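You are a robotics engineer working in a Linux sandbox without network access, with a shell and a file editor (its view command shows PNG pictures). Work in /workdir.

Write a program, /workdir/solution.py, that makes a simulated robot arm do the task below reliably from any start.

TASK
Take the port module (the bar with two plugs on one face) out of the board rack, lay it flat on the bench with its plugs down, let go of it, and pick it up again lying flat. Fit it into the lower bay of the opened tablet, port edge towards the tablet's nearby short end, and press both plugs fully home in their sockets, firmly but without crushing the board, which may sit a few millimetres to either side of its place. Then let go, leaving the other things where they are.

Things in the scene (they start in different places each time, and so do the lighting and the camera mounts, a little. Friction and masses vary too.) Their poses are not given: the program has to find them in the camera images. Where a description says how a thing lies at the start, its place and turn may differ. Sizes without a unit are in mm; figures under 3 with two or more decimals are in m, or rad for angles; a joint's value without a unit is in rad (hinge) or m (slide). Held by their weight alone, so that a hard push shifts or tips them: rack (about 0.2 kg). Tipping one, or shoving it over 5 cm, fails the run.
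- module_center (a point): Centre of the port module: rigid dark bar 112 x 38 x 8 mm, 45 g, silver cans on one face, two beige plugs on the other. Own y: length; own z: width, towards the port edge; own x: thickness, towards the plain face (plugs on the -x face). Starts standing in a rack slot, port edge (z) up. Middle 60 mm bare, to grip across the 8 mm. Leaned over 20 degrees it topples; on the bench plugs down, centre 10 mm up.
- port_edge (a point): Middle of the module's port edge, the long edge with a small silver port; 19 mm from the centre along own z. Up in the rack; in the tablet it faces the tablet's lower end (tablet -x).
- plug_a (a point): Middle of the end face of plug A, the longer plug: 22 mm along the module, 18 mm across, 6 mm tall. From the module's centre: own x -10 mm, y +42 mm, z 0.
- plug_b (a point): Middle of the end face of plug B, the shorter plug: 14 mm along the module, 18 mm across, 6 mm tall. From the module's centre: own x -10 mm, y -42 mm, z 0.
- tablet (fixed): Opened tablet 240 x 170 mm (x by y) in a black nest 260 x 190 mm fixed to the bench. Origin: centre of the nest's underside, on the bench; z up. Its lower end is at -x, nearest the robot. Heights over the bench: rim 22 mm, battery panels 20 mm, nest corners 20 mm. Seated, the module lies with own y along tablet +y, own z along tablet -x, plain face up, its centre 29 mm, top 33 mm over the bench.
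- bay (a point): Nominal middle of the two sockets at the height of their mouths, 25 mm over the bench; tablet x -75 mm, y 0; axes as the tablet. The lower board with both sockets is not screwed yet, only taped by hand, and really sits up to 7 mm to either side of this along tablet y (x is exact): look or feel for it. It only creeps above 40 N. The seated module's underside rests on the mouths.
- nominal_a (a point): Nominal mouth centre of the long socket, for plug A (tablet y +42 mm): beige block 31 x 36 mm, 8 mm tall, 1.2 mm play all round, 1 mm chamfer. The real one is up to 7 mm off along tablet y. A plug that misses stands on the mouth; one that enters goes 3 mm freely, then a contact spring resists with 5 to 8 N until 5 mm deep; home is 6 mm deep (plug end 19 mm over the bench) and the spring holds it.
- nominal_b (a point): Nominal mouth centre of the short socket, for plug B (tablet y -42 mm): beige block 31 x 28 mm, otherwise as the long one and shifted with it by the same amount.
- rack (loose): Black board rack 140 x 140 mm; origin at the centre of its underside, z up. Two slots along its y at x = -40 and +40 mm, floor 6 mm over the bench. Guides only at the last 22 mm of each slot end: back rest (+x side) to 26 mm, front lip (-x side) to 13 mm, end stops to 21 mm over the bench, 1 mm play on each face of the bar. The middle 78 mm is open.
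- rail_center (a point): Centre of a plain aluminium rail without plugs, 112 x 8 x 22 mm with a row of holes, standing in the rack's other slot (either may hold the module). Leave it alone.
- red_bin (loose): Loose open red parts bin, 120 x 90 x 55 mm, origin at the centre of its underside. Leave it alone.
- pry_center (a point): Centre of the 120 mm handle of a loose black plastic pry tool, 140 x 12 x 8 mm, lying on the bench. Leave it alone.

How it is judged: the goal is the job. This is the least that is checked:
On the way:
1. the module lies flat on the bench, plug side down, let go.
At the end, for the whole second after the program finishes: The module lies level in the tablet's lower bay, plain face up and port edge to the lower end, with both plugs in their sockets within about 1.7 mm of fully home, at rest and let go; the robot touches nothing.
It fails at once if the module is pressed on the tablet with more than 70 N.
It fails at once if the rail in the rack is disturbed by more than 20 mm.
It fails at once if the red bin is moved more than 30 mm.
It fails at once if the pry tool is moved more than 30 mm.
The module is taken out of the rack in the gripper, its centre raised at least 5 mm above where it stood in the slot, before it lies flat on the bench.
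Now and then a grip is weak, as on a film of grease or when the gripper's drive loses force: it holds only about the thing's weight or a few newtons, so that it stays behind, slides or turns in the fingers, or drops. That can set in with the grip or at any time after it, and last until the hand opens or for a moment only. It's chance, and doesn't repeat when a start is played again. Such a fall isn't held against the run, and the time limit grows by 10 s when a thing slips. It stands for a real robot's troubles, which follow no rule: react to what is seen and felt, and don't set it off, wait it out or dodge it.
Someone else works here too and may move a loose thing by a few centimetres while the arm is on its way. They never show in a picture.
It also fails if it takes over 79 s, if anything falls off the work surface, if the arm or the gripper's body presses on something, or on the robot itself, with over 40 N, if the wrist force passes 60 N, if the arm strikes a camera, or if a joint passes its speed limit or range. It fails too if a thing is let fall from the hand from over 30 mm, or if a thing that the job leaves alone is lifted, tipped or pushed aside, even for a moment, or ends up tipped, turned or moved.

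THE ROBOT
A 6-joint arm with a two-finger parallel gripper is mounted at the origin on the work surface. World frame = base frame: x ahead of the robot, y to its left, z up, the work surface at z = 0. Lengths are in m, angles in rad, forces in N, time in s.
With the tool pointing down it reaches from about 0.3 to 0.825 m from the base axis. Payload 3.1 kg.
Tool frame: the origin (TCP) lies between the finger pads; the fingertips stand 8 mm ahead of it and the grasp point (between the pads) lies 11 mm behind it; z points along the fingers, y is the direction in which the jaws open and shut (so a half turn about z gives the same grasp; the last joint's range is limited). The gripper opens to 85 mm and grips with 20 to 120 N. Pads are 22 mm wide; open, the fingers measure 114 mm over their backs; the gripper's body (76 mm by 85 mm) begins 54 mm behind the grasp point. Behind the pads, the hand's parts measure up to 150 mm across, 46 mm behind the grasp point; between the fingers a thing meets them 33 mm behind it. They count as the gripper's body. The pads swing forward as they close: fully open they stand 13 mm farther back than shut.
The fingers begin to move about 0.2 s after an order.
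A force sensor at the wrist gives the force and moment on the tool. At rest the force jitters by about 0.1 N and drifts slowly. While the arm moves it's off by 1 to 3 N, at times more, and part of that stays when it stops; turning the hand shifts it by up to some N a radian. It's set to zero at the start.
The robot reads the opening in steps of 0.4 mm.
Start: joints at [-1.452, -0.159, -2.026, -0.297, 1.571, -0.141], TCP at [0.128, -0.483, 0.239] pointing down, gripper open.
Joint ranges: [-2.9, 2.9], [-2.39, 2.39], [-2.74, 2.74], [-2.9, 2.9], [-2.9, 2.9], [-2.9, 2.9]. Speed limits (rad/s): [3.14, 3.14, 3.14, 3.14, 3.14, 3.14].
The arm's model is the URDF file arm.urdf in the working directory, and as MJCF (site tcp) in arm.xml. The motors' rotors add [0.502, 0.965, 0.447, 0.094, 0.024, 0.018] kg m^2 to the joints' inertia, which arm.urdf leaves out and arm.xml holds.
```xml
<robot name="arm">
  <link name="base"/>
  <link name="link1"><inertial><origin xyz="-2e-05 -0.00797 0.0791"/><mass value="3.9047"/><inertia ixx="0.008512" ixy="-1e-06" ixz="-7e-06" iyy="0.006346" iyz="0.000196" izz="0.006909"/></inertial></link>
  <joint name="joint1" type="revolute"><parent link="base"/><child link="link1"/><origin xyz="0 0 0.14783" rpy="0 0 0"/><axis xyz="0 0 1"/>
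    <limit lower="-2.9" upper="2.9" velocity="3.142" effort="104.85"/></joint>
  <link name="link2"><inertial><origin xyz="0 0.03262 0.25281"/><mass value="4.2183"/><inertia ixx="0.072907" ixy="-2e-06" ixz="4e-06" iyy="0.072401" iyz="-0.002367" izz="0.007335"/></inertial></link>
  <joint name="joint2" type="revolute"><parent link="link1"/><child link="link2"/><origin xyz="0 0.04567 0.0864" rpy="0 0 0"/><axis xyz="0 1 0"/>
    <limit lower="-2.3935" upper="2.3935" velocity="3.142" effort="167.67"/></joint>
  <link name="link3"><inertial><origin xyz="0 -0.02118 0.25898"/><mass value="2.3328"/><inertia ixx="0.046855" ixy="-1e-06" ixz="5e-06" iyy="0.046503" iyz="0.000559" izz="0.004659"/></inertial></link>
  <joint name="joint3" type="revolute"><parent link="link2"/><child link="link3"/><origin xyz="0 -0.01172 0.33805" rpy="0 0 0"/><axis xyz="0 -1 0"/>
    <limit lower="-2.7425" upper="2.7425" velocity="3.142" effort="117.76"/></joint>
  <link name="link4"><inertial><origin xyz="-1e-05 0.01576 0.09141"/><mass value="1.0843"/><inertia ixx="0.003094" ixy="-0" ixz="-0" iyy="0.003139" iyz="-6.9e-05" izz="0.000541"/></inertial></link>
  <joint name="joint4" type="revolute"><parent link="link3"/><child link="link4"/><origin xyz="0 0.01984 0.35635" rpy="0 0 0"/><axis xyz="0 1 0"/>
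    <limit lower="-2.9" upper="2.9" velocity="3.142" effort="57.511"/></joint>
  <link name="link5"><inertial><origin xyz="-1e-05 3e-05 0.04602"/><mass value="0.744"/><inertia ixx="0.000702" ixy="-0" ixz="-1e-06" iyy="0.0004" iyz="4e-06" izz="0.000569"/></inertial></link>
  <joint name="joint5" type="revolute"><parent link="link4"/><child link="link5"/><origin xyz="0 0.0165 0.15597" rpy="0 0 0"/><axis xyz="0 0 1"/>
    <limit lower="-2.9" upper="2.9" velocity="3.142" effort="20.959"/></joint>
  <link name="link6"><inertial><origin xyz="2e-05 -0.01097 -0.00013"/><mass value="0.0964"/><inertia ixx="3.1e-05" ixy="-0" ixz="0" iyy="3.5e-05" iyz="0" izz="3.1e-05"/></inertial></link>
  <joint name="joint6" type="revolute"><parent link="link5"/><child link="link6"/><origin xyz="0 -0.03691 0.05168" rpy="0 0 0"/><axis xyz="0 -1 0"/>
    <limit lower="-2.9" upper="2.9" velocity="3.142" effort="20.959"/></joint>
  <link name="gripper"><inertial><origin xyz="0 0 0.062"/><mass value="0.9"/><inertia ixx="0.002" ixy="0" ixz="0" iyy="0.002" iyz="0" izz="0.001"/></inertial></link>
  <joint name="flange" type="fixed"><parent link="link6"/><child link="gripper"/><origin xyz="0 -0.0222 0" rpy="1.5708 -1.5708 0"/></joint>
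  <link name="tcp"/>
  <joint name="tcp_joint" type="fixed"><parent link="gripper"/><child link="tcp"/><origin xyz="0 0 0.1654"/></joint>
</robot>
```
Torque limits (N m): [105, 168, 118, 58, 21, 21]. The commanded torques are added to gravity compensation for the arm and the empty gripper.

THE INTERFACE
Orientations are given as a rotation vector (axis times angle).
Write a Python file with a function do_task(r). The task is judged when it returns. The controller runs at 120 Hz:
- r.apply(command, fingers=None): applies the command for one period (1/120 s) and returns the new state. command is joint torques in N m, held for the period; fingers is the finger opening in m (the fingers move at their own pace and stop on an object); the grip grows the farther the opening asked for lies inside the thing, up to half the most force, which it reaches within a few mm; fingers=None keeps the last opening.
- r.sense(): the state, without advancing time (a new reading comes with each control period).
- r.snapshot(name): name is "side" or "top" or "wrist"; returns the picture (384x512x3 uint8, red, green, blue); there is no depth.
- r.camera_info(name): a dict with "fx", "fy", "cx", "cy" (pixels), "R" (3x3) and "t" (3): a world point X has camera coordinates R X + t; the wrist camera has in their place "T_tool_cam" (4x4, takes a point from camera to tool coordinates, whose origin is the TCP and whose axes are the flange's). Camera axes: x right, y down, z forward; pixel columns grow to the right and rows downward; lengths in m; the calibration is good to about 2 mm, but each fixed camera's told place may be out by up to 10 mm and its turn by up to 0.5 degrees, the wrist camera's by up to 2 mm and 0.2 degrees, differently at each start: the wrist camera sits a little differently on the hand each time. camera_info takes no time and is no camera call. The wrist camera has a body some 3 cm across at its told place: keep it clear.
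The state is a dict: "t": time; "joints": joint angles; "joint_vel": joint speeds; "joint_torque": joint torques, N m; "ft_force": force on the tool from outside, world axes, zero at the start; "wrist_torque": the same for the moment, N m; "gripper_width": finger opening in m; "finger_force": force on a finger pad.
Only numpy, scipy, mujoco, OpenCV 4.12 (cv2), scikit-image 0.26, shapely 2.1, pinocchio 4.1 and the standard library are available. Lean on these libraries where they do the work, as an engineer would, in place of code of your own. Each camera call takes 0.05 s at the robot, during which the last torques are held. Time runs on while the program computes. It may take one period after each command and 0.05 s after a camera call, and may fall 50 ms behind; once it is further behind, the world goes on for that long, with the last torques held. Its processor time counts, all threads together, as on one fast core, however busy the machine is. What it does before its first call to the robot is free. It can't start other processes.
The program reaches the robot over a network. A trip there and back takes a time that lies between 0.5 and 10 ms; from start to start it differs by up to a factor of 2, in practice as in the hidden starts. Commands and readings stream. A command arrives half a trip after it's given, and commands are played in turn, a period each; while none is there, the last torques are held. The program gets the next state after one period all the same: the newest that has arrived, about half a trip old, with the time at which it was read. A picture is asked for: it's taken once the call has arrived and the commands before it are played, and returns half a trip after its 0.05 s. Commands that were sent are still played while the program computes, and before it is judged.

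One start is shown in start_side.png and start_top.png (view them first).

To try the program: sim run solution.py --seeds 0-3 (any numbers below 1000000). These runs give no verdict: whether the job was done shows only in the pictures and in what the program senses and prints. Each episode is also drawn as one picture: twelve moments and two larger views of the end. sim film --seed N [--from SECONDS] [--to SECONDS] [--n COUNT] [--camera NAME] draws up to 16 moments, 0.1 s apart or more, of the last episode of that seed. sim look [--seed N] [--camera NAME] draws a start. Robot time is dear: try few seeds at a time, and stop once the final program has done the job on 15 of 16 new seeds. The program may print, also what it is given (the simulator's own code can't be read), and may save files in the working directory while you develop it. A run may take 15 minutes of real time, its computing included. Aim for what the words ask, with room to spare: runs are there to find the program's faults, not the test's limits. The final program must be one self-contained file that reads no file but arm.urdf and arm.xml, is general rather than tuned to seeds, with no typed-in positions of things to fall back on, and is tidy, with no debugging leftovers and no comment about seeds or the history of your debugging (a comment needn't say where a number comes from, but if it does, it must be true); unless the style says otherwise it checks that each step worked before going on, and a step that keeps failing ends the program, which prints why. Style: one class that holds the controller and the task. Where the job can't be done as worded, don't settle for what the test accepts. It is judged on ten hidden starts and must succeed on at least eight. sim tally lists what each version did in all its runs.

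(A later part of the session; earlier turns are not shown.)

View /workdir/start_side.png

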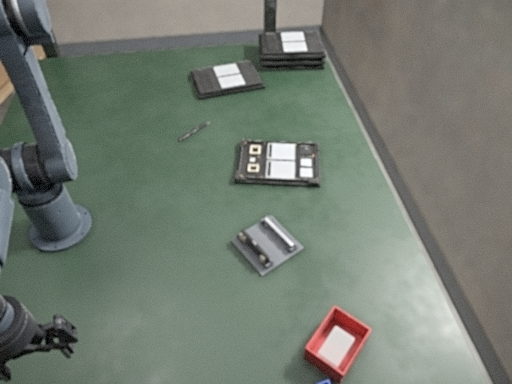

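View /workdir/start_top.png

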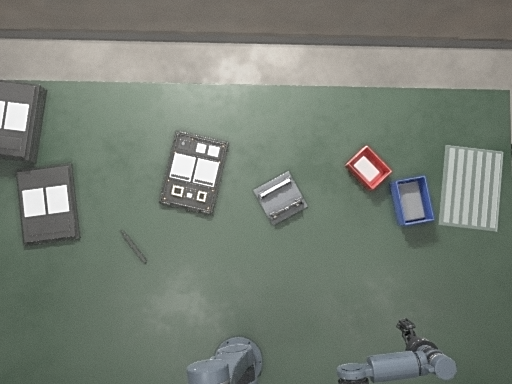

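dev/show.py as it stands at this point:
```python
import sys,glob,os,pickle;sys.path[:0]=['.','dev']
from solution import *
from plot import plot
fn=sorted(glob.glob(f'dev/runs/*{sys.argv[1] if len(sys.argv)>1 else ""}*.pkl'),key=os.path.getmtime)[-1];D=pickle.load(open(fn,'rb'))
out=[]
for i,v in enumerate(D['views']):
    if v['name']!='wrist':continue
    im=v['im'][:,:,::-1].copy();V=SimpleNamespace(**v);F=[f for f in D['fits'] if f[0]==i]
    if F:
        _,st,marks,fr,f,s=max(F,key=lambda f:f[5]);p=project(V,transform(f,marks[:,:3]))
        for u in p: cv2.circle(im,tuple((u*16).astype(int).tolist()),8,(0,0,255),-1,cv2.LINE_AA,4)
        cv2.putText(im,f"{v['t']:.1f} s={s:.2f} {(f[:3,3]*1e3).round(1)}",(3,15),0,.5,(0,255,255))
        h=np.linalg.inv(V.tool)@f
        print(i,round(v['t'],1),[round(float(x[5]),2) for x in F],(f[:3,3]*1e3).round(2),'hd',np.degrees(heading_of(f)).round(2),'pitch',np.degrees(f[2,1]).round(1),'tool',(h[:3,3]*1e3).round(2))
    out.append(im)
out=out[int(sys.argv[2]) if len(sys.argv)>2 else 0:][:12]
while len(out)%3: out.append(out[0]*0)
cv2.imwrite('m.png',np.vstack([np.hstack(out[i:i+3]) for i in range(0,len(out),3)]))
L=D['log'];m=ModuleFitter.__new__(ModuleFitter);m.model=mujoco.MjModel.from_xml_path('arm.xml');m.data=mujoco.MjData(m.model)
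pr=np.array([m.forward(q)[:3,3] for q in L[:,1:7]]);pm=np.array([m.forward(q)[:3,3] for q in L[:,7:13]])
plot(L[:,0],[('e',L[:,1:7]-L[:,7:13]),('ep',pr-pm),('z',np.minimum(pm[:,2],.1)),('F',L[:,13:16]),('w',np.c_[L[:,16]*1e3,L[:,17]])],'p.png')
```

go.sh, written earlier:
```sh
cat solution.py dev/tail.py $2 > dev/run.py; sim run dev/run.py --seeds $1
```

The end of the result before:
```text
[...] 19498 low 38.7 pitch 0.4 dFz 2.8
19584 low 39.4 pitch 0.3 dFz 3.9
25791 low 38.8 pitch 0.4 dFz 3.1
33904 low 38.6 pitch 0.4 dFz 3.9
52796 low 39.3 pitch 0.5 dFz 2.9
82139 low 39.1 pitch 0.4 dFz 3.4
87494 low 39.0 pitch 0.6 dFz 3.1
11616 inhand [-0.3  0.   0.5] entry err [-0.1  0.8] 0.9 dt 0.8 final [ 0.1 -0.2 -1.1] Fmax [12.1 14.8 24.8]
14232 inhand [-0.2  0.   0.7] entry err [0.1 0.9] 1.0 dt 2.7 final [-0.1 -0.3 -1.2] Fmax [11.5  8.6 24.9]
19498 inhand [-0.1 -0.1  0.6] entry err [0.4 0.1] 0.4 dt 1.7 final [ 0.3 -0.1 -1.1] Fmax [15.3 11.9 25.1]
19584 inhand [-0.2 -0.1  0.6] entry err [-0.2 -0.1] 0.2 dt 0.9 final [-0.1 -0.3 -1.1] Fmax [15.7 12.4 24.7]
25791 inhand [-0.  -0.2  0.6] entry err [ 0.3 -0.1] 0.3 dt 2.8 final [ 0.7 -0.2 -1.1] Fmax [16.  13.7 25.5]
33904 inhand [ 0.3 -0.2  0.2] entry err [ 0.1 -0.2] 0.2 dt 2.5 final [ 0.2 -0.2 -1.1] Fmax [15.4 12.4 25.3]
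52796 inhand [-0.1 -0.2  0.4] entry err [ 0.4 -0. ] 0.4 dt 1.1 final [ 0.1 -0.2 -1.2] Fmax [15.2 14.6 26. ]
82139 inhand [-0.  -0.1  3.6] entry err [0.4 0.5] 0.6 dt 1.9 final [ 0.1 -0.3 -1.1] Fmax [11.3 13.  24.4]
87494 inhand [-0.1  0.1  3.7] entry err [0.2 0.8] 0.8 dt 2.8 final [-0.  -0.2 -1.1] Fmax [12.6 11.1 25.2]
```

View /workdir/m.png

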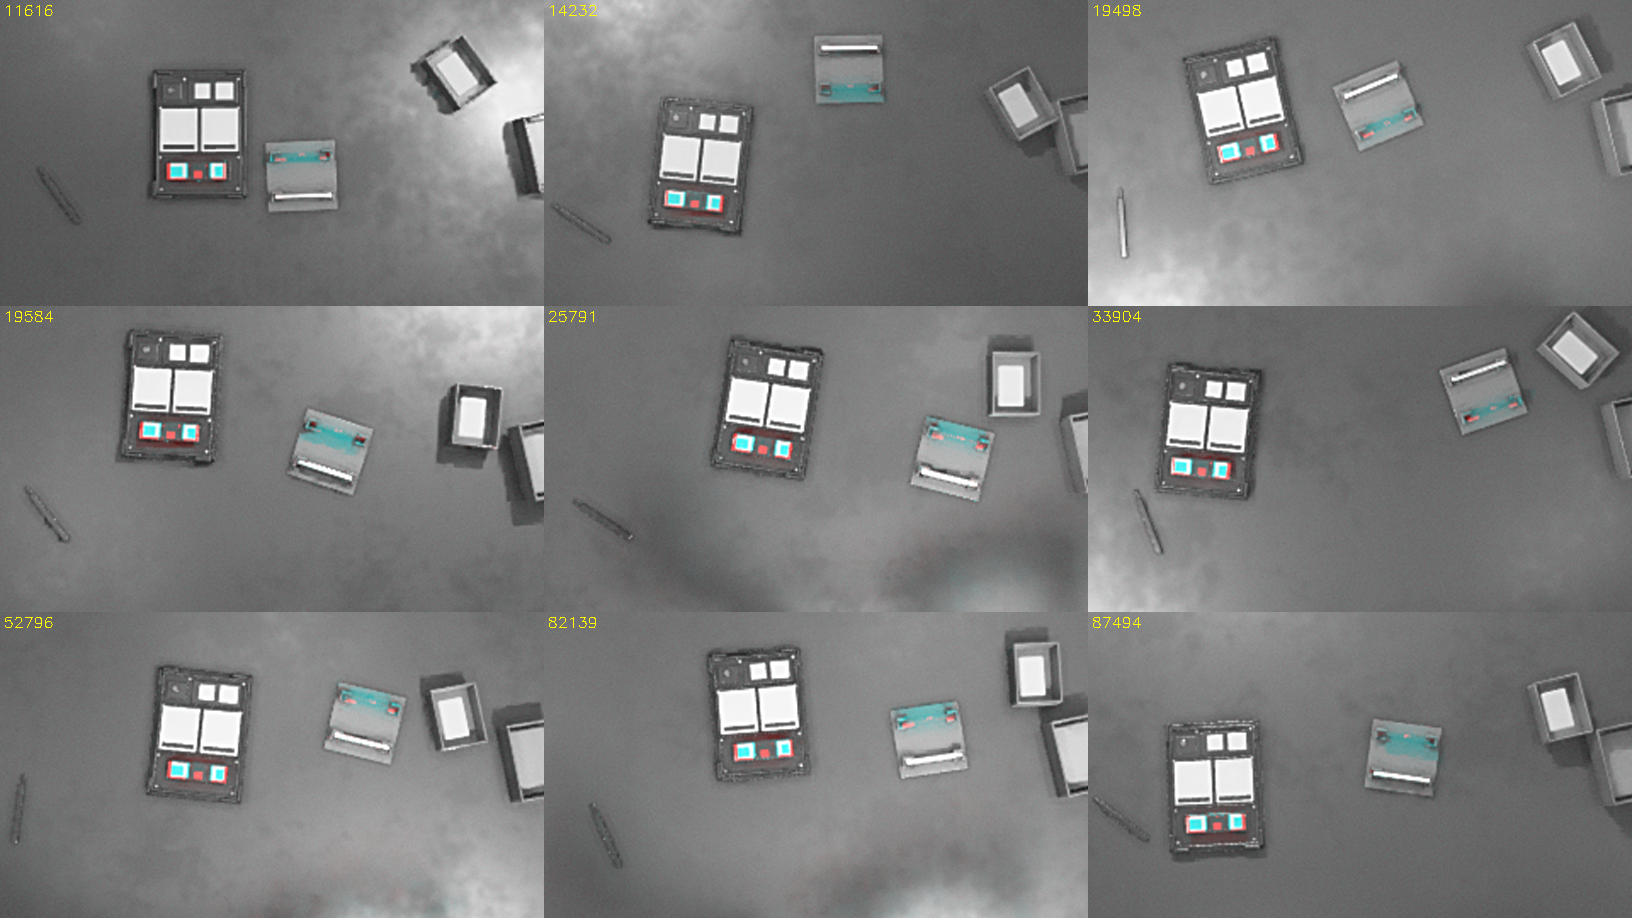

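```bash
cd /workdir; python dev/show.py 82139 | tail -6; cp p.png m2.png; python dev/show.py 87494 | tail -10; python -c "
import cv2,numpy as np
cv2.imwrite('p.png',np.vstack([cv2.imread('m2.png')[380:],cv2.imread('p.png')[380:]]))"
```

View /workdir/p.png

```text
7 18.0 [1.0, 1.0, 0.75, 0.75, 0.5, 0.5, 0.13] [424.99 -29.31  10.12] hd -93.93 pitch 0.2 tool [35.93  6.08 74.41]
8 19.0 [1.0] [424.93 -29.31  10.02] hd -93.91 pitch -0.1 tool [-0.76 -0.53 30.49]
9 21.1 [1.0] [424.76 -29.67  46.6 ] hd -93.91 pitch -0.1 tool [-0.13  0.03  0.48]
10 22.6 [1.0] [569.7   49.07  43.79] hd 4.46 pitch -0.6 tool [-0.   -0.08  3.62]
11 26.6 [1.0, 0.79, 0.36, 0.38, 0.39] [570.31  47.12  29.14] hd 3.72 pitch -0.0 tool [33.96  1.1  74.46]
12 30.4 [1.0, 0.79, 0.35, 0.56, 0.29] [570.97  47.11  29.13] hd 3.82 pitch -0.1 tool [35.52  1.58 74.37]
7 13.1 [0.86] [ 609.2  -151.02   60.01] hd -8.61 pitch 0.0 tool [ 0.8  -0.04 12.41]
8 19.0 [1.0, 1.0, 0.33, 0.46, 0.5, 0.54] [689.34  -5.12   9.93] hd -90.2 pitch -0.0 tool [35.34  7.03 75.77]
9 19.9 [1.0] [689.35  -5.19   9.94] hd -90.25 pitch 0.0 tool [-0.5   0.38 30.81]
10 22.0 [0.45, 0.26, 0.21, 0.27, 0.29, 0.19, 0.42, 0.25, 0.31, 0.3, 0.37, 0.42, 0.54, 0.46, 0.38, 0.6, 0.52, 1.0, 1.0, 0.38, 0.29, 0.4, 0.39, 0.51, 0.48, 0.39] [689.98  -4.93  41.76] hd -90.08 pitch -0.2 tool [-0.07  0.04  6.48]
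11 27.5 [1.0, 1.0, 0.5, 0.5, 0.57, 0.2, 0.13] [535.75  43.98  10.03] hd -90.01 pitch 0.2 tool [38.36  2.75 75.65]
12 28.5 [1.0] [535.83  43.87  10.06] hd -90.02 pitch 0.0 tool [-0.75 -2.88 30.56]
13 30.6 [1.0] [536.22  43.49  43.87] hd -90.1 pitch -0.9 tool [-0.01  0.04  3.78]
14 32.2 [1.0] [443.74 229.46  43.79] hd 2.59 pitch -0.8 tool [-0.1   0.11  3.73]
15 37.4 [1.0, 0.62, 0.55, 0.39, 0.42] [445.   228.82  29.11] hd 2.19 pitch 0.1 tool [33.47  0.95 76.4 ]
16 41.0 [1.0, 0.64, 0.55, 0.38, 0.55] [445.03 228.79  28.98] hd 2.19 pitch 0.0 tool [33.62  0.42 76.31]
```

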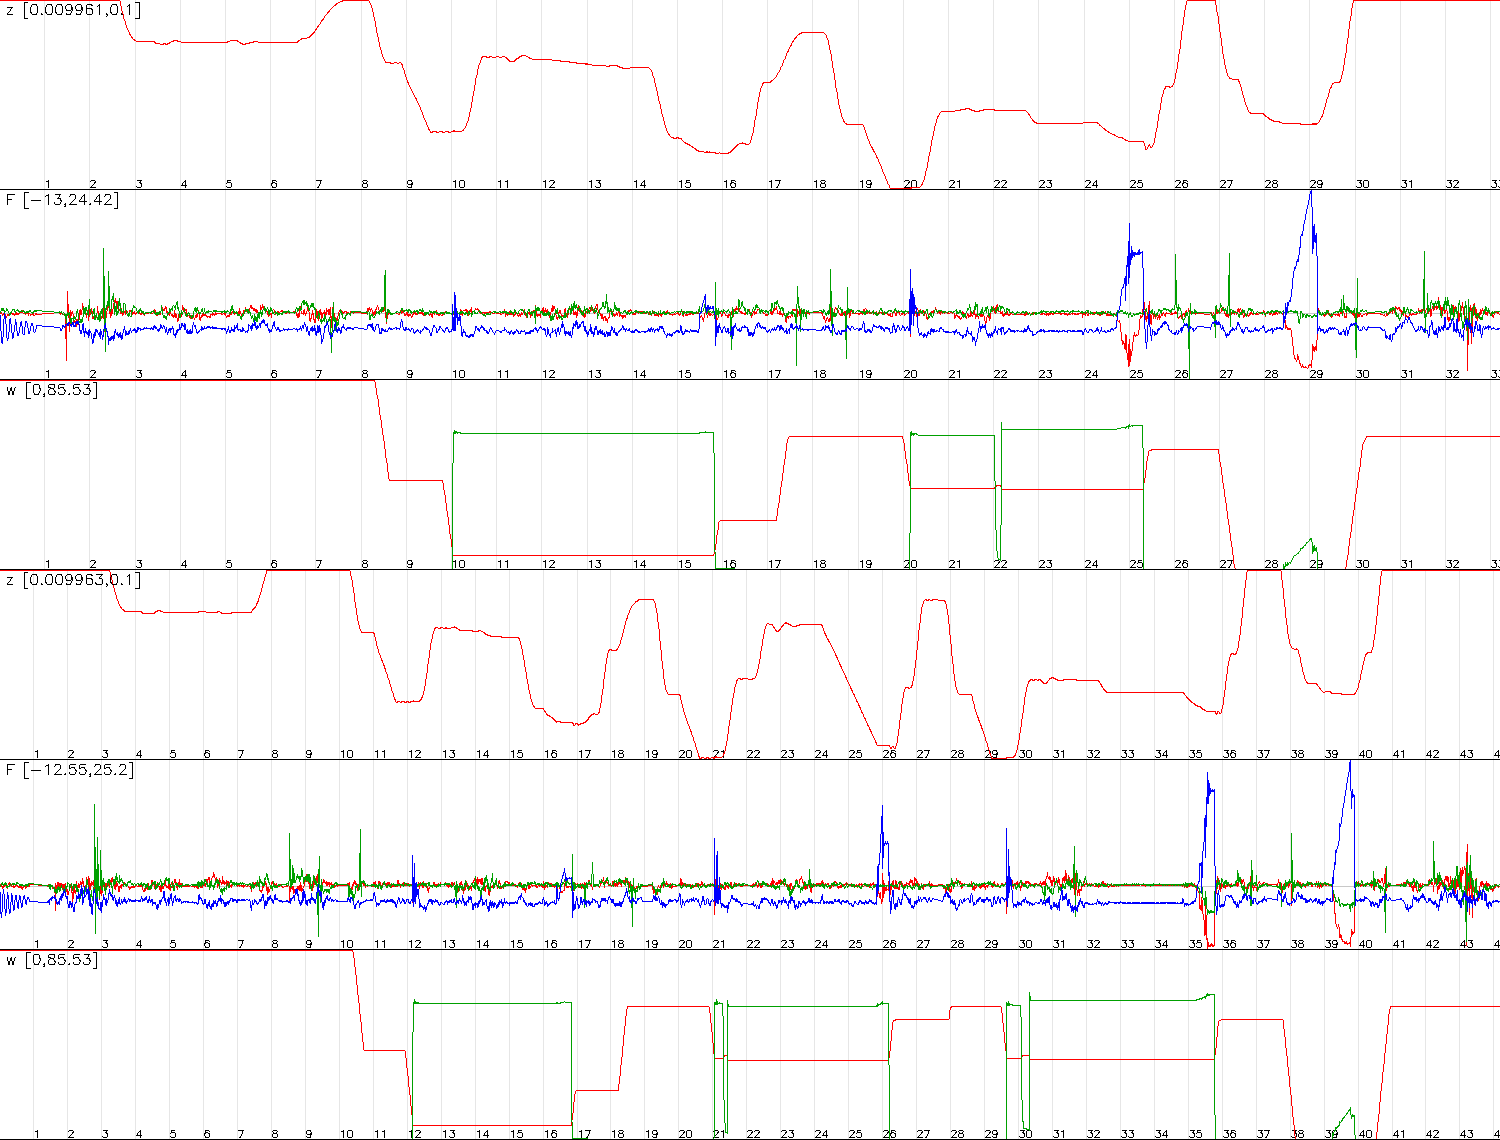

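```bash
cd /workdir; python - <<'E'
import glob,pickle,numpy as np
n=0
for fn in sorted(glob.glob('dev/runs/*.pkl')+glob.glob('dev/old/*.pkl')):
    L=pickle.load(open(fn,'rb'))['log'];w,f=L[:,16],L[:,17];n+=1
    for lo,hi in((.006,.0115),(.036,.0405)):
        k=(w>lo)&(w<hi)&(f>.2)&(f<45)
        if k.sum()>6: print(fn[-15:],lo,k.sum(),L[k,0][0].round(1),np.median(f[k]).round(1))
print(n)
E
cat > dev/h3.py <<'E'

_sv=Dev.survey;_fm=Dev.find_module;_c=[0]
def survey(s):
    t,r=_sv(s);a=r[0,3]*1e4;r=pose((.045*np.cos(a),.045*np.sin(a),0))@r;s.bench.rack=r;return t,r
def find(s,*a):
    w,m=_fm(s,*a);_c[0]+=1
    if _c[0] in(1,3): a=m[0,3]*1e4;m=pose((.03*np.cos(a),.03*np.sin(a),0))@m;s.say('TEST stale pose')
    return w,m
Dev.survey=survey;Dev.find_module=find
E
mv dev/runs/* dev/old; bash dev/go.sh 123-125 dev/h3.py | grep -v drawn
```

```text
00350_18919.pkl 0.036 10 17.4 15.6
05091_19201.pkl 0.036 13 16.4 14.6
08814_18778.pkl 0.006 11 7.5 14.4
10231_18924.pkl 0.036 13 16.0 14.6
10231_19191.pkl 0.036 9 16.0 14.7
10748_18881.pkl 0.036 8 11.6 14.2
10921_18919.pkl 0.036 9 16.9 15.4
13516_19326.pkl 0.036 24 15.6 7.4
52796_19647.pkl 0.036 24 19.0 4.1
68264_18955.pkl 0.036 8 16.3 14.5
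78547_18160.pkl 0.036 458 16.2 29.1
89412_18956.pkl 0.036 14 16.9 23.7
91046_18494.pkl 0.006 22 10.8 5.2
92683_18751.pkl 0.006 10 6.8 15.2
96229_19659.pkl 0.036 610 20.8 5.7
99511_18508.pkl 0.036 23 18.3 4.5
82139_19858.pkl 0.036 21 20.1 7.4
87494_19872.pkl 0.036 52 21.0 4.7
49
seed 123: ran (42.17 s, 3.02 s of it while the program computed)
  peaks (forces smoothed over 0.04 s; joint_speed as a share of its limit): {'wrist_N': 26.43, 'joint_speed': 0.68}
  printed:
      7.3 s  sockets at [0.4518 0.1999], camera off by [ 0.4 -0.7  1.5] mm, views agree to 0.1 mm
      9.5 s  TEST stale pose
     10.4 s  the module is not where it was
     23.2 s  laid the module down
     24.2 s  TEST stale pose
     25.1 s  the module is not where it was
     32.3 s  plugs pushed in, -0.2 mm short of home
     36.9 s  pressed, -0.2 mm short of home
     37.8 s  the module is seated
    tag 95291_19962
seed 124: ran (41.25 s, 2.47 s of it while the program computed)
  peaks (forces smoothed over 0.04 s; joint_speed as a share of its limit): {'wrist_N': 26.58, 'joint_speed': 0.68}
  printed:
      7.1 s  sockets at [0.5723 0.2521], camera off by [ 1.4 -1.   0.2] mm, views agree to 0.2 mm
     10.3 s  TEST stale pose
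     11.2 s  the module is not where it was
     22.0 s  laid the module down
     23.0 s  TEST stale pose
     23.9 s  the module is not where it was
     31.7 s  plugs pushed in, -0.2 mm short of home
     36.2 s  pressed, -0.2 mm short of home
     36.9 s  the module is seated
    tag 15189_19961
seed 125: ran (39.35 s, 1.77 s of it while the program computed)
  peaks (forces smoothed over 0.04 s; joint_speed as a share of its limit): {'wrist_N': 26.67, 'joint_speed': 0.68}
  printed:
      7.0 s  sockets at [0.576  0.1867], camera off by [ 0.2 -1.7  1. ] mm, views agree to 0.2 mm
      9.4 s  TEST stale pose
     10.3 s  the module is not where it was
     20.8 s  laid the module down
     21.8 s  TEST stale pose
     22.7 s  the module is not where it was
     29.8 s  plugs pushed in, -0.0 mm short of home
     34.4 s  pressed, -0.2 mm short of home
     35.0 s  the module is seated
    tag 15196_19958
3 run
```

```bash
cd /workdir; cat solution.py | sed -n '1,130p;255,800p'; awk 'length>120' solution.py
```

```text
"""Take the port module out of the rack, lay it flat, pick it up again and seat it in the tablet.

The top camera gives a coarse map of the bench.  The wrist camera measures the sockets, which
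also calibrates its mount, and then the module, both where it lies and in the hand.
The task is a loop: see how the module lies, do the step that this calls for, and look again.
Poses are 4x4 matrices, lengths are in m except in the tables marked mm.
"""
from types import SimpleNamespace

import cv2
import mujoco
import numpy as np
from scipy.interpolate import CubicSpline
from scipy.ndimage import maximum_filter1d
from scipy.optimize import least_squares
from scipy.spatial.transform import Rotation
from skimage.morphology import remove_small_objects

MM = 1e-3
DT = 1 / 120

# Joint servo.  The drives have backlash and much friction; angles are read on the link side and
# speeds on the motor side, so both sides are damped.
KP = np.array([300, 850, 460, 105, 26, 13.0])
KI = np.array([1150, 9500, 5200, 1500, 150, 130.0])
KD_MOTOR = np.array([22, 35, 19, 6.0, 1.3, 0.38])
KD_LINK = np.array([31, 42, 23, 1.8, 0.37, 0.38])
FRICTION = np.array([3.3, 5.5, 6.3, 2.85, 0.75, 0.85])
FRICTION_PER_LOAD = np.array([0, 0.165, 0.09, 0, 0, 0])
FRICTION_SPEED = np.array([8, 1, 1, 2, 8, 8]) * 1e-3        # speed and error at which friction is
FRICTION_ERROR = np.array([1.3, 3, 3, 1.5, 1.1, 1.1]) * 1e-3  # mostly made up for
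SIDEWAYS_GIVE = 1.0 * MM    # m/s per N of sideways force in contact
JOINT_SPEED = 2.1
JOINT_MARGIN = 0.04

# Heights of the module's centre over the bench.
Z_IN_RACK, Z_ON_EDGE, Z_FLAT, Z_PLUGS_UP = 0.025, 0.019, 0.010, 0.0045
Z_SEATED, Z_ON_MOUTHS = 0.029, 0.035
Z_CARRY_UPRIGHT, Z_CARRY_FLAT = 0.060, 0.047
Z_MOUTH = 0.025

THICKNESS, WIDTH = 0.008, 0.038
TABLET_HALF, RACK_HALF = (0.13, 0.095), (0.07, 0.07)
FINGERTIP = 0.008
LEAN = np.radians(36)
PRESS_FORCE = 27.0
MAX_TRIES = 5

# Picture channels: brightness, beige against grey or green, green against grey.
CHANNEL_MIX = np.array([[1 / 3, 1 / 3, 1 / 3], [2.0, 0, -2.0], [-1.5, 3.0, -1.5]], np.float32)

# Sketches show a thing from above, as rectangles painted in turn: centre and size (mm), and the
# value of each channel.  The first rectangle is the background.
BENCH, DARK, WHITE, BEIGE = (110, 0, 55), (75, 5, 0), (220, 0, 0), (200, 80, 10)
RACK_GREY, SHADED_BEIGE = (135, -10, 0), (150, 85, 0)
TABLET_SKETCH = [((0, 0), (290, 220), BENCH), ((0, 0), (254, 184), DARK),
                 ((7, 41), (86, 74), WHITE), ((7, -41), (86, 74), WHITE),
                 ((85, -6), (32, 31), WHITE), ((85, -50), (35, 37), WHITE),
                 ((-75, 42), (31, 36), BEIGE), ((-75, 42), (20, 24), DARK),
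                 ((-75, -42), (31, 28), BEIGE), ((-75, -42), (20, 16), DARK)]
RACK_SKETCH = [((0, 0), (176, 176), BENCH), ((0, 0), (140, 140), RACK_GREY),
               ((-40, 0), (9, 112), WHITE), ((40, 0), (10, 112), DARK)]
SOCKET_SKETCH = [((0, 0), (50, 136), DARK),
                 ((0, 42), (31, 36), BEIGE), ((0, 42), (20, 24), DARK),
                 ((0, -42), (31, 28), BEIGE), ((0, -42), (20, 16), DARK)]
UPRIGHT_SKETCH = [((0, 0), (32, 124), (110, -8, 0)), ((0, 0), (8, 112), DARK), ((0, 0), (5, 11), WHITE),
                  ((-7, 42), (6, 22), SHADED_BEIGE), ((-7, -42), (6, 14), SHADED_BEIGE)]
FLAT_SKETCH = [((0, 0), (40, 114), DARK), ((0, 36), (28, 34), WHITE), ((0, -38), (28, 26), WHITE)]
PLUGS_UP_SKETCH = [((0, 0), (40, 114), DARK), ((0, 42), (18, 22), BEIGE), ((0, -42), (18, 14), BEIGE)]


def pose(position=(0, 0, 0), turn=(0, 0, 0)):
    result = np.eye(4)
    result[:3, :3] = Rotation.from_rotvec(turn).as_matrix()
    result[:3, 3] = position
    return result


def level(position, heading):
    return pose(position, (0, 0, heading))


def at_height(frame, z):
    result = frame.copy()
    result[2, 3] = z
    return result


def raised(frame, dz):
    return pose((0, 0, dz)) @ frame


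def heading_of(frame):
    """Turn about the vertical, read from the frame's y axis."""
    return np.arctan2(-frame[0, 1], frame[1, 1])


def transform(frame, points):
    return np.asarray(points) @ frame[:3, :3].T + frame[:3, 3]


def angle_between(a, b):
    return Rotation.from_matrix(a[:3, :3].T @ b[:3, :3]).magnitude()


def plug_offset(a, b):
    """How far the plugs of module pose a are from those of b, seen from above."""
    ends = np.array([[-10, 42, 0], [-10, -42, 0]]) * MM
    return np.linalg.norm((transform(a, ends) - transform(b, ends))[:, :2], axis=1).max()


def rectangle(centre, size, mix, points=(8, 8), walls=(0, 0), without=None):
    """Marks along the edges of a flat rectangle (mm) that is brighter than its surroundings.

    A mark is a row of: point, direction of the edge, direction to the bright side, the mix of
    channels that shows it, and the height of the equally bright wall under it.  points and walls
    are given for the edges along each of the two axes; without names an edge to leave out, by
    its outward direction.
    """
    centre, half, axes = np.array(centre) * MM, np.array(size) * MM / 2, np.eye(3)
    plane = np.flatnonzero(half)
    rows = []
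    for along, across, count, wall in zip(plane, plane[::-1], points, walls):
        for outward in (axes[across], -axes[across]):
            if tuple(outward) != without:
                middle = centre + half[across] * outward
                rows += [np.r_[middle + s * axes[along], axes[along], -outward, mix, wall * MM]
                         for s in np.linspace(-1, 1, count) * (half[along] - 0.8 * MM)]
    return np.array(rows)

    def __init__(self, robot):
        cv2.setNumThreads(1)
        self.model = mujoco.MjModel.from_xml_path("arm.xml")
        self.data = mujoco.MjData(self.model)
        self.robot = robot
        self.state = robot.sense()
        self.reference = np.array(self.state["joints"])
        self.link_speed = np.zeros(6)
        self.integral = np.zeros(6)
        self.force = np.zeros(3)
        self.opening = 0.085
        self.held_width = None      # the opening to expect while the module is held
        self.lost_at = None         # where the hand was when it lost the module
        self.mount = np.array(robot.camera_info("wrist")["T_tool_cam"])
        self.seat = None            # the module's pose when it is home
        self.bench = None           # clearance maps of the bench

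    def say(self, text):
        print(f"{self.state['t']:5.1f} s  {text}")

    # Kinematics and control

    def forward(self, joints):
        self.data.qpos[:] = joints
        mujoco.mj_kinematics(self.model, self.data)
        frame = np.eye(4)
        frame[:3, :3], frame[:3, 3] = self.data.site_xmat[0].reshape(3, 3), self.data.site_xpos[0]
        return frame

    def jacobian(self, joints):
        self.forward(joints)
        mujoco.mj_comPos(self.model, self.data)
        jacobian = np.zeros((6, 6))
        mujoco.mj_jacSite(self.model, self.data, jacobian[:3], jacobian[3:], 0)
        return jacobian

    def tool(self):
        return self.forward(self.state["joints"])

    def inverse(self, target, seed=None):
        """Joint angles for a tool pose, or None if it is out of reach."""
        if seed is None:
            azimuth = np.arctan2(target[1, 3], target[0, 3])
            roll = np.angle(np.exp(1j * (azimuth - np.arctan2(target[1, 0], target[0, 0]))))
            seed = (azimuth, 0.3, -2.0, -0.73, np.pi / 2, roll)
        joints = np.array(seed)
        for _ in range(50):
            frame = self.forward(joints)
            error = np.r_[(target - frame)[:3, 3], cv2.Rodrigues(target[:3, :3] @ frame[:3, :3].T)[0].ravel()]
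            if np.abs(error).max() < 2e-5:
                return joints if np.all(np.abs(joints) < self.model.jnt_range[:, 1] - JOINT_MARGIN) else None
            jacobian = self.jacobian(joints)
            step = np.linalg.solve(jacobian.T @ jacobian + 1e-6 * np.eye(6), jacobian.T @ error)
            joints += step / max(1.0, np.abs(step).max() / 0.3)
        return None

    def easier_of(self, targets):
        """The reachable tool pose that needs the least turn of the last joint."""
        solved = [(self.inverse(target), target) for target in targets]
        turns = [(abs(q[5] - self.reference[5]) + 10 * (abs(q[5]) > 2.6), target)
                 for q, target in solved if q is not None]
        if not turns:
            raise RuntimeError(f"{targets[0][:3, 3].round(3)} is out of reach")
        return min(turns, key=lambda item: item[0])[1]

    def tick(self, joints, speed=np.zeros(6), acceleration=np.zeros(6)):
        """One control period."""
        model, data, before = self.model, self.data, self.state
        data.qpos[:], data.qvel[:] = before["joints"], 0
        mujoco.mj_forward(model, data)
        gravity = data.qfrc_bias.copy()
        data.qvel[:] = speed
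        mujoco.mj_forward(model, data)
        mass = np.zeros((6, 6))
        mujoco.mj_fullM(model, data, mass)
        friction = FRICTION + FRICTION_PER_LOAD * np.abs(gravity)

        error = joints - before["joints"]
        self.integral += KI * (error - np.clip(error, -2e-4, 2e-4)) * DT
        self.integral = np.clip(self.integral, -friction, friction)
        feedback = KP * error + KD_MOTOR * (speed - before["joint_vel"]) + KD_LINK * (speed - self.link_speed)
        torque = (mass @ acceleration + data.qfrc_bias - gravity + feedback + self.integral
                  + friction * np.tanh(speed / FRICTION_SPEED + error / FRICTION_ERROR))

        self.reference = joints
        self.state = self.robot.apply(torque, self.opening)
        elapsed = self.state["t"] - before["t"]
        if elapsed > DT / 2:
            self.link_speed = (self.state["joints"] - before["joints"]) / elapsed
        self.force += 0.35 * (self.state["ft_force"] - self.force)
        if self.held_width and abs(self.state["gripper_width"] - self.held_width) > 0.004:
            self.held_width, self.lost_at = None, self.tool()

    def hold(self, seconds, until=lambda: False):
        for _ in range(round(seconds / DT)):
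            self.tick(self.reference)
            if until():
                return True
        return False

    def settle(self, tolerance=np.inf, patience=1.0):
        """Wait until the arm is still, and within tolerance of its reference at the module's ends."""
        target = self.forward(self.reference)
        ends = np.array([[0.042, 0, 0], [-0.042, 0, 0]])
        calm = 0

        def steady():
            nonlocal calm
            error = np.linalg.norm((transform(self.tool(), ends) - transform(target, ends))[:, :2], axis=1).max()
            calm = calm + 1 if np.abs(self.link_speed).max() < 0.012 and error < tolerance else 0
            return calm >= 8

        return self.hold(patience, steady)

    def rest(self):
        """Leave the arm to its own friction, which holds it while no commands are sent."""
        self.state = self.robot.apply(np.zeros(6), self.opening)
        self.integral[:] = self.link_speed[:] = 0

    def path_to(self, target):
        """A joint spline over 0..1 that takes the tool straight to target, and the line's length.

        Turn, pitch and lean change evenly and separately, so that a held module's ends do not dip.
        The line is bent outwards where it would pass too close to the base.
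        """
        first, last = self.reference, self.inverse(target)
        if last is None:
            raise RuntimeError(f"{target[:3, 3].round(3)} is out of reach")
        origin = self.forward(first)
        angles = Rotation.from_matrix([(frame @ TOOL_DOWN)[:3, :3] for frame in (origin, target)]).as_euler("ZYX")
        change = angles[1] - angles[0]
        joint_turn = (last - first)[0] - (last - first)[5]
        change[0] += 2 * np.pi * np.round((joint_turn - change[0]) / (2 * np.pi))
        least_radius = min(0.39, np.hypot(*origin[:2, 3]), np.hypot(*target[:2, 3]))
        shares = np.linspace(0, 1, 9)
        knots = []
        for share in shares:
            position = origin[:3, 3] + share * (target - origin)[:3, 3]
            position[:2] *= max(1.0, least_radius / np.hypot(*position[:2]))
            frame = pose(position, Rotation.from_euler("ZYX", angles[0] + share * change).as_rotvec()) @ TOOL_DOWN
            seed = first + share * (last - first)
            knot = self.inverse(frame, seed)
            knots.append(seed if knot is None else knot)
        return CubicSpline(shares, knots), np.linalg.norm((target - origin)[:3, 3])

    @staticmethod
    def samples(path, progress):
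        """Joint angles, speeds and accelerations for each period, one per value of progress."""
        joints = path(progress)
        speeds = np.gradient(joints, DT, axis=0)
        return zip(joints, speeds, np.gradient(speeds, DT, axis=0))

    def halt(self):
        self.reference = np.array(self.state["joints"])
        self.integral[:] = 0

    def move(self, target):
        """A smooth move through free space.  On the way down it stops if it meets something or loses the module."""
        self.rest()
        path, length = self.path_to(target)
        travel = np.abs(path(np.linspace(0, 1, 20), 1)).max()
        holding, sinking = self.held_width, target[2, 3] < self.tool()[2, 3] - 0.003
        duration = max(0.45, np.sqrt(5.8 * length / (0.5 if holding else 1.2)), 1.875 * travel / JOINT_SPEED,
                       np.sqrt(5.8 * travel / 5.0))
        x = np.linspace(0, 1, round(duration / DT))
        for sample in self.samples(path, 10 * x ** 3 - 15 * x ** 4 + 6 * x ** 5):
            self.tick(*sample)
            if sinking and (self.force[2] > 14 or (length < 0.07 and holding != self.held_width)):
                return self.halt()

    def feel(self, target, speed, limit):
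        """Move slowly down to target, giving way sideways.  Stops with True if the force rises by limit."""
        self.settle()
        self.rest()
        zero = np.clip(self.force, -10, (10, 10, 4))
        path, length = self.path_to(target)
        progress = np.cumsum(np.convolve(np.ones(max(2, round(length / speed / DT))), np.hanning(16)))
        sideways = np.linalg.inv(self.jacobian(self.reference))[:, :2]
        given = np.zeros(2)
        for joints, joint_speed, acceleration in self.samples(path, progress / progress[-1]):
            push = self.force - zero
            if push[2] > limit or np.linalg.norm(push) > limit + 12:
                self.halt()
                return True
            give = SIDEWAYS_GIVE * (push[:2] - np.clip(push[:2], -2.5, 2.5))
            given = np.clip(given + give * DT, -0.003, 0.003)
            self.tick(joints + sideways @ given, joint_speed + sideways @ give, acceleration)
        return False

    def set_fingers(self, opening):
        self.opening, self.held_width = opening, None
        self.hold(1.0, lambda: abs(self.state["gripper_width"] - opening) < 0.0015)

    def grip(self, width):
        """Close on a thing of this width.  True if it is there and firmly held."""
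        self.opening, self.lost_at = max(0.0, width - 0.010), None
< truncated lines 327-404 >
....round((points - bench.grid[0, 0]) / bench.step).astype(int)
            cells = np.clip(cells, 0, np.array(bench.clearance.shape[::-1]) - 1)
            return bench.clearance[cells[..., 1], cells[..., 0]]

        def to_rack(points):
            return self.gap_to(bench.rack, RACK_HALF, points)

        def to_tablet(points):
            return self.gap_to(bench.tablet, TABLET_HALF, points)

        def room(points):
            """Loose things may be moved meanwhile, so they get a wider berth than the tablet."""
            return np.minimum.reduce([to_clutter(points) - 0.03, to_rack(points) - 0.02, to_tablet(points)])

        spots = bench.grid[::3, ::3].reshape(-1, 2)
        radius = np.linalg.norm(spots, axis=1)
        spots = spots[(radius > 0.41) & (radius < 0.72)]
        outward = spots / np.linalg.norm(spots, axis=1, keepdims=True)
        leanward = lean_side * outward[:, ::-1] * (-1, 1)
        clear = np.minimum.reduce([room(spots + 0.035 * outward), room(spots - 0.035 * outward),
                                   room(spots + 0.10 * leanward) + 0.01]) > 0.06
        if not clear.any():
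            raise RuntimeError("there is no free place on the bench")
        spots = spots[clear]
        shares = np.linspace(0, 1, 12)[:, None, None]
        way_in, way_out = (spots + shares * (end[:2] - spots) for end in (origin, self.seat[:3, 3]))
        cost = (20 * np.maximum(0.10 - to_clutter(np.r_[way_in, way_out]), 0).mean(0)
                + 0.5 * np.maximum(np.linalg.norm(spots, axis=1) - 0.6, 0))
        for way in (way_in, way_out):
            over_things = (np.minimum(to_rack(way), to_tablet(way)) < 0.03).mean(0)
            cost += np.linalg.norm(way[-1] - way[0], axis=1) * (1 + 2 * over_things)
        return spots[cost.argmin()]

    def measure_sockets(self, tablet):
        """Find the real sockets, and the wrist camera's real place on the hand.

        The camera's error turns with the hand and the sockets stay, so views with the hand
        turned in different ways tell the two apart.
        """
        bay = at_height(tablet @ pose((-0.075, 0, 0)), Z_MOUTH)
        sightings = []
        for turn, distance in ((-90, 0.19), (0, 0.19), (90, 0.19), (45, 0.22), (-45, 0.22)):
            target = self.viewpoint(bay[:3, 3], heading_of(bay) + np.radians(turn), distance)
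            if self.inverse(target) is None:
                continue
            self.move(target)
            view = self.picture("wrist")
            headings = heading_of(bay) + np.radians(np.arange(-12, 13, 2))
            _, start = match_sketch(view, SOCKET_SKETCH, bay[:3, 3], 0.04, 1.5 * MM, headings)[0]
            found, support = fit_marks(view, start, SOCKETS, (0.02, 0.02, 0.01, 1e-4, 1e-4, 0.2))
            if support > 0.75 and abs(found[2, 3] - Z_MOUTH) < 0.006:
                sightings.append((view.tool, found))
                bay = at_height(found, Z_MOUTH)
            if len(sightings) == 3:
                break
        if len(sightings) < 2:
            raise RuntimeError("the wrist camera does not show the sockets")
        matrix = np.vstack([np.c_[np.eye(3)[:, :2], -tool[:3, :3]] for tool, _ in sightings])
        seen = np.concatenate([found[:3, 3] - (0, 0, Z_MOUTH) for _, found in sightings])
        solution = np.linalg.lstsq(matrix, seen, rcond=None)[0]
        misfit = np.abs(matrix @ solution - seen).max()
        if misfit > 0.003:
            raise RuntimeError("the views of the sockets do not agree")
        self.mount[:3, 3] += solution[2:]
        heading = np.angle(sum(np.exp(1j * heading_of(found)) for _, found in sightings))
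        self.seat = level((*solution[:2], Z_SEATED), heading) @ FLAT.attitude
        self.say(f"sockets at {solution[:2].round(4)}, camera off by {(solution[2:] / MM).round(1)} mm, "
                 f"views agree to {misfit / MM:.1f} mm")

    @staticmethod
    def refit_module(view, way, start):
        """Fit the module's pose; a level resting pose is preferred if it fits about as well."""
        found, support = fit_marks(view, start, way.marks, way.freedom)
        rest = min(way.rests, key=lambda z: abs(z - found[2, 3]))
        if support > 0.4 and abs(rest - found[2, 3]) < 0.005:
            # Sliding along the line of sight keeps the marks where they are in the picture.
            sight = found[:3, 3] - view.eye
            resting = level(view.eye + sight * (rest - view.eye[2]) / sight[2], heading_of(found)) @ way.attitude
            up = np.abs(way.attitude[2, :3])
            resting, resting_support = fit_marks(view, resting, way.marks, np.r_[0.01 * (1 - up), 0.1 * up], (3, 2))
            if resting_support > support - 0.1:
                return resting, resting_support
        return found, support

    def spot_module(self, view, centre, radius, expected):
        """Search a picture for the module, lying in any way.  Returns (way, pose) or None."""
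        best, best_support = None, 0.75
        guesses = [(way, z) for way in (UPRIGHT, FLAT, PLUGS_UP) for z in way.heights]
        for way, z in sorted(guesses, key=lambda guess: (guess[0] is not expected, abs(guess[1] - centre[2]))):
            matches = match_sketch(view, way.sketch, (*centre[:2], z + way.sketch_z), radius, 2 * MM,
                                   np.radians(np.arange(0, 360, 5)), count=5, weights=way.weights)
            for frame in (frame for score, frame in matches if score > 0.2):
                found, support = self.refit_module(view, way, at_height(frame, z) @ way.attitude)
                if support > best_support and 0 < found[2, 3] < 0.06:
                    best, best_support = (way, found), support
            if best_support > 0.85:
                break
        return best

    def find_module(self, expected, guess, last_seen):
        """Look for the module where it should be, then more widely and back to where it was last."""
        here, there = guess[:3, 3], last_seen[:3, 3]
        for point, distance, radius in ((here, 0.21, 0.06), (here, 0.32, 0.13), ((here + there) / 2, 0.30, 0.13),
                                        (here + (0.03, 0.06, 0), 0.27, 0.12), (there - (0, 0.04, 0), 0.27, 0.12)):
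            found = self.spot_module(self.look_at(point, heading_of(guess), distance), point, radius, expected)
            if found and (distance > 0.25 or np.linalg.norm(found[1][:2, 3] - point[:2]) > 0.03):
                way, module = found
                view = self.look_at(module[:3, 3], heading_of(module), 0.21)
                found = self.spot_module(view, module[:3, 3], 0.02, way) or found
            if found:
                return found
            self.opening = 0.085
        raise RuntimeError("the module is nowhere to be seen")

    def measure_in_hand(self, way, grasp):
        """The module's pose in the tool frame, or None if it is no longer held as it was gripped."""
        view = self.picture("wrist")
        expected = view.tool @ np.linalg.inv(grasp)
        marks = way.marks
        if way is UPRIGHT:      # the fingers hide the far plug
            marks = marks[transform(np.linalg.inv(grasp), marks[:, :3])[:, 0] > -0.02]
        found, support = fit_marks(view, expected, marks, way.freedom_in_hand, (6, 3, 2))
        if way is FLAT and support < 0.9:      # glare, or the module has slid or turned: see which fits better
            others = [fit_marks(view, expected @ pose((0, slide * MM, 0), (0, 0, turn)), marks,
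                                way.freedom_in_hand, (4, 2))
                      for slide in (-6, -3, 0, 3, 6) for turn in (-0.14, -0.07, 0, 0.07, 0.14)]
            other, other_support = max(others, key=lambda fit: fit[1])
            if other_support > support + 0.1:
                found, support = other, other_support
        shift = np.abs((np.linalg.inv(expected) @ found)[:3, 3]).max()
        if self.held_width and support > 0.45 and shift < 0.004 and angle_between(found, expected) < 0.04:
            return np.linalg.inv(view.tool) @ found
        return None

    # Steps of the task.  Each returns the way and the pose in which to expect the module next.

    def pick(self, way, module):
        """Grip the module and lift it.  Returns the tool's pose in its frame, or None on failure."""
        in_the_open = min(abs(module[2, 3] - z) for z in way.rests) < MM
        self.opening = way.opening if in_the_open else way.width + 0.009
        grasp = self.easier_of([module @ way.grasp, module @ way.grasp @ HALF_TURN])
        self.move(grasp @ pose((0, 0, -way.hover)))
        seen, support = fit_marks(self.picture("wrist"), module, way.marks, [1.5 * MM] * 3 + [0.003] * 3, (5, 3, 2))
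        if support < 0.45 or plug_offset(seen, module) > 0.004:
            self.say("the module is not where it was")
            return None
        if self.feel(grasp, 0.05, 9.0) and np.linalg.norm((self.tool() - grasp)[:3, 3]) > 0.005:
            self.say("the way down is blocked")
            self.move(grasp @ pose((0, 0, -way.hover)))
            return None
        if not self.grip(way.width):
            self.say("no firm grip")
            self.let_go(way)
            return None
        # The jaws have squared and centred the module; along the pads it is where it was.
        along_pads = transform(np.linalg.inv(self.tool()), module[:3, 3]) * (1, 0, 1)
        in_hand = np.linalg.inv(grasp) @ module
        in_hand[:3, 3] = along_pads
        carry = Z_CARRY_UPRIGHT if way is UPRIGHT else Z_CARRY_FLAT
        self.move(raised(self.tool(), max(carry - module[2, 3], 0.015)))
        if not self.held_width:
            self.say("the module stayed behind")
            self.let_go(way)
            return None
        return np.linalg.inv(in_hand)

    def let_go(self, way):
        """Open the hand and draw it clear."""
        self.set_fingers(min(0.085, max(way.width, self.state["gripper_width"]) + 0.016))
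        self.move(raised(self.tool(), 0.028))

    def dropped(self, way, grasp):
        self.say("the module slipped out of the hand")
        self.move(raised(self.tool(), 0.02))
        self.opening = 0.085
        return way, at_height(self.lost_at @ np.linalg.inv(grasp), way.rests[0])

    def lay_flat(self, module):
        """Lift the upright module, stand it on the bench leaning over its plugs, and let it down."""
        grasp = self.pick(UPRIGHT, module)
        if grasp is None:
            return UPRIGHT, module
        if abs(module[2, 3] - Z_IN_RACK) < MM:
            slots = [module @ pose((x, 0, 0)) for x in (-0.04, 0.04)]
            self.bench.rack = min(slots, key=lambda slot: np.linalg.norm((slot - self.bench.rack)[:2, 3]))
        sag = 0.0
        if self.measure_in_hand(UPRIGHT, grasp) is None and self.held_width:
            self.say("the module has shifted in the fingers")
            sag = 0.03
            self.move(raised(self.tool(), sag))

        side = np.sign(grasp[1, 0])
        spot = self.free_spot(module[:3, 3], side)
        foot = level((*spot, 0), np.arctan2(spot[1], spot[0]) - side * np.pi / 2) @ pose((0.019, 0, 0))
        leaning = foot @ pose(turn=(0, -LEAN, 0)) @ pose((THICKNESS / 2, 0, WIDTH / 2)) @ grasp
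        for height in (0.040 + sag, 0.006 + sag):
            if self.held_width:
                self.move(raised(leaning, height))
        if not self.held_width:
            return self.dropped(FLAT, grasp)
        self.feel(raised(leaning, -0.004), 0.015, 12.0 if sag else 6.0)

        # The module leans on the lower finger and follows it down as the hand backs away.
        self.set_fingers(0.022)
        self.hold(0.15)
        self.move(pose(-0.032 * foot[:3, 0] + (0, 0, 0.004)) @ self.tool())
        self.move(raised(self.tool(), 0.03))
        self.opening = FLAT.opening
        self.say("laid the module down")
        return FLAT, foot @ pose((-0.021, 0, Z_FLAT)) @ FLAT.attitude

    def put_down(self, grasp):
        """Set the module, held flat but perhaps askew, down on the bench."""
        self.move(raised(self.tool(), 0.025))
        spot = self.free_spot(self.tool()[:3, 3], 0)
        module = level((*spot, Z_FLAT), heading_of(self.tool() @ np.linalg.inv(grasp))) @ FLAT.attitude
        self.move(at_height(module @ grasp, self.tool()[2, 3]))
        if not self.held_width:
            return self.dropped(FLAT, grasp)
        self.feel(raised(module @ grasp, -0.001), 0.035, 14.0)
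        self.let_go(FLAT)
        return FLAT, module

    def fit_in(self, module, laid):
        """Pick the flat module up and push its plugs into the sockets."""
        grasp = self.pick(FLAT, module)
        if grasp is None:
            return FLAT, module
        if not laid:
            return self.put_down(grasp)
        in_hand = self.measure_in_hand(FLAT, grasp)
        if in_hand is not None:
            self.move(at_height(self.seat, Z_CARRY_FLAT) @ grasp)
        for offset in ((0, 0), (1.8, 0), (-1.8, 0), (0, 1.8), (0, -1.8)):
            if in_hand is not None:
                in_hand = self.measure_in_hand(FLAT, grasp)
            if not self.held_width:
                return self.dropped(FLAT, grasp)
            if in_hand is None:
                self.say("the module has shifted in the fingers")
                return self.put_down(grasp)
            home = self.seat @ pose((0, offset[0] * MM, offset[1] * MM)) @ np.linalg.inv(in_hand)
            home = level(home[:3, 3], heading_of(home @ TOOL_DOWN)) @ TOOL_DOWN
            self.move(raised(home, Z_ON_MOUTHS - Z_SEATED + 0.003))
            if self.held_width:
                self.settle(0.5 * MM, 2.0)
            if not self.held_width:
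                return self.dropped(FLAT, grasp)
            resisted = self.feel(raised(home, -0.003), 0.016, 20.0)
            short = self.tool()[2, 3] - home[2, 3]
            if not self.held_width:
                return self.dropped(FLAT, grasp)
            if not resisted or short < 0.004:
                self.say(f"plugs pushed in, {short / MM:.1f} mm short of home")
                self.let_go(FLAT)
                return FLAT, self.seat
            self.say("the plugs stand on the mouths")
            self.move(raised(home, Z_CARRY_FLAT - Z_SEATED - 0.004))
        return self.put_down(grasp)

    def press_home(self, module):
        """Press on the module's middle with shut fingers.  True if it is felt and seen to be home."""
        top = level((*module[:2, 3], Z_SEATED + THICKNESS / 2 + FINGERTIP), heading_of(self.seat))
        home = self.easier_of([top @ level((0, 0, 0), side) @ TOOL_DOWN for side in ACROSS])
        self.opening = 0.0
        self.move(raised(home, 0.02))
        self.set_fingers(0.0)
        self.move(raised(home, max(module[2, 3] - Z_SEATED, 0) + 0.004))
        firm = self.feel(raised(home, -0.008), 0.008, PRESS_FORCE)
        short = self.tool()[2, 3] - home[2, 3]
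        self.hold(0.1)
        self.move(raised(home, 0.02))
        self.say(f"pressed, {short / MM:.1f} mm short of home")
```

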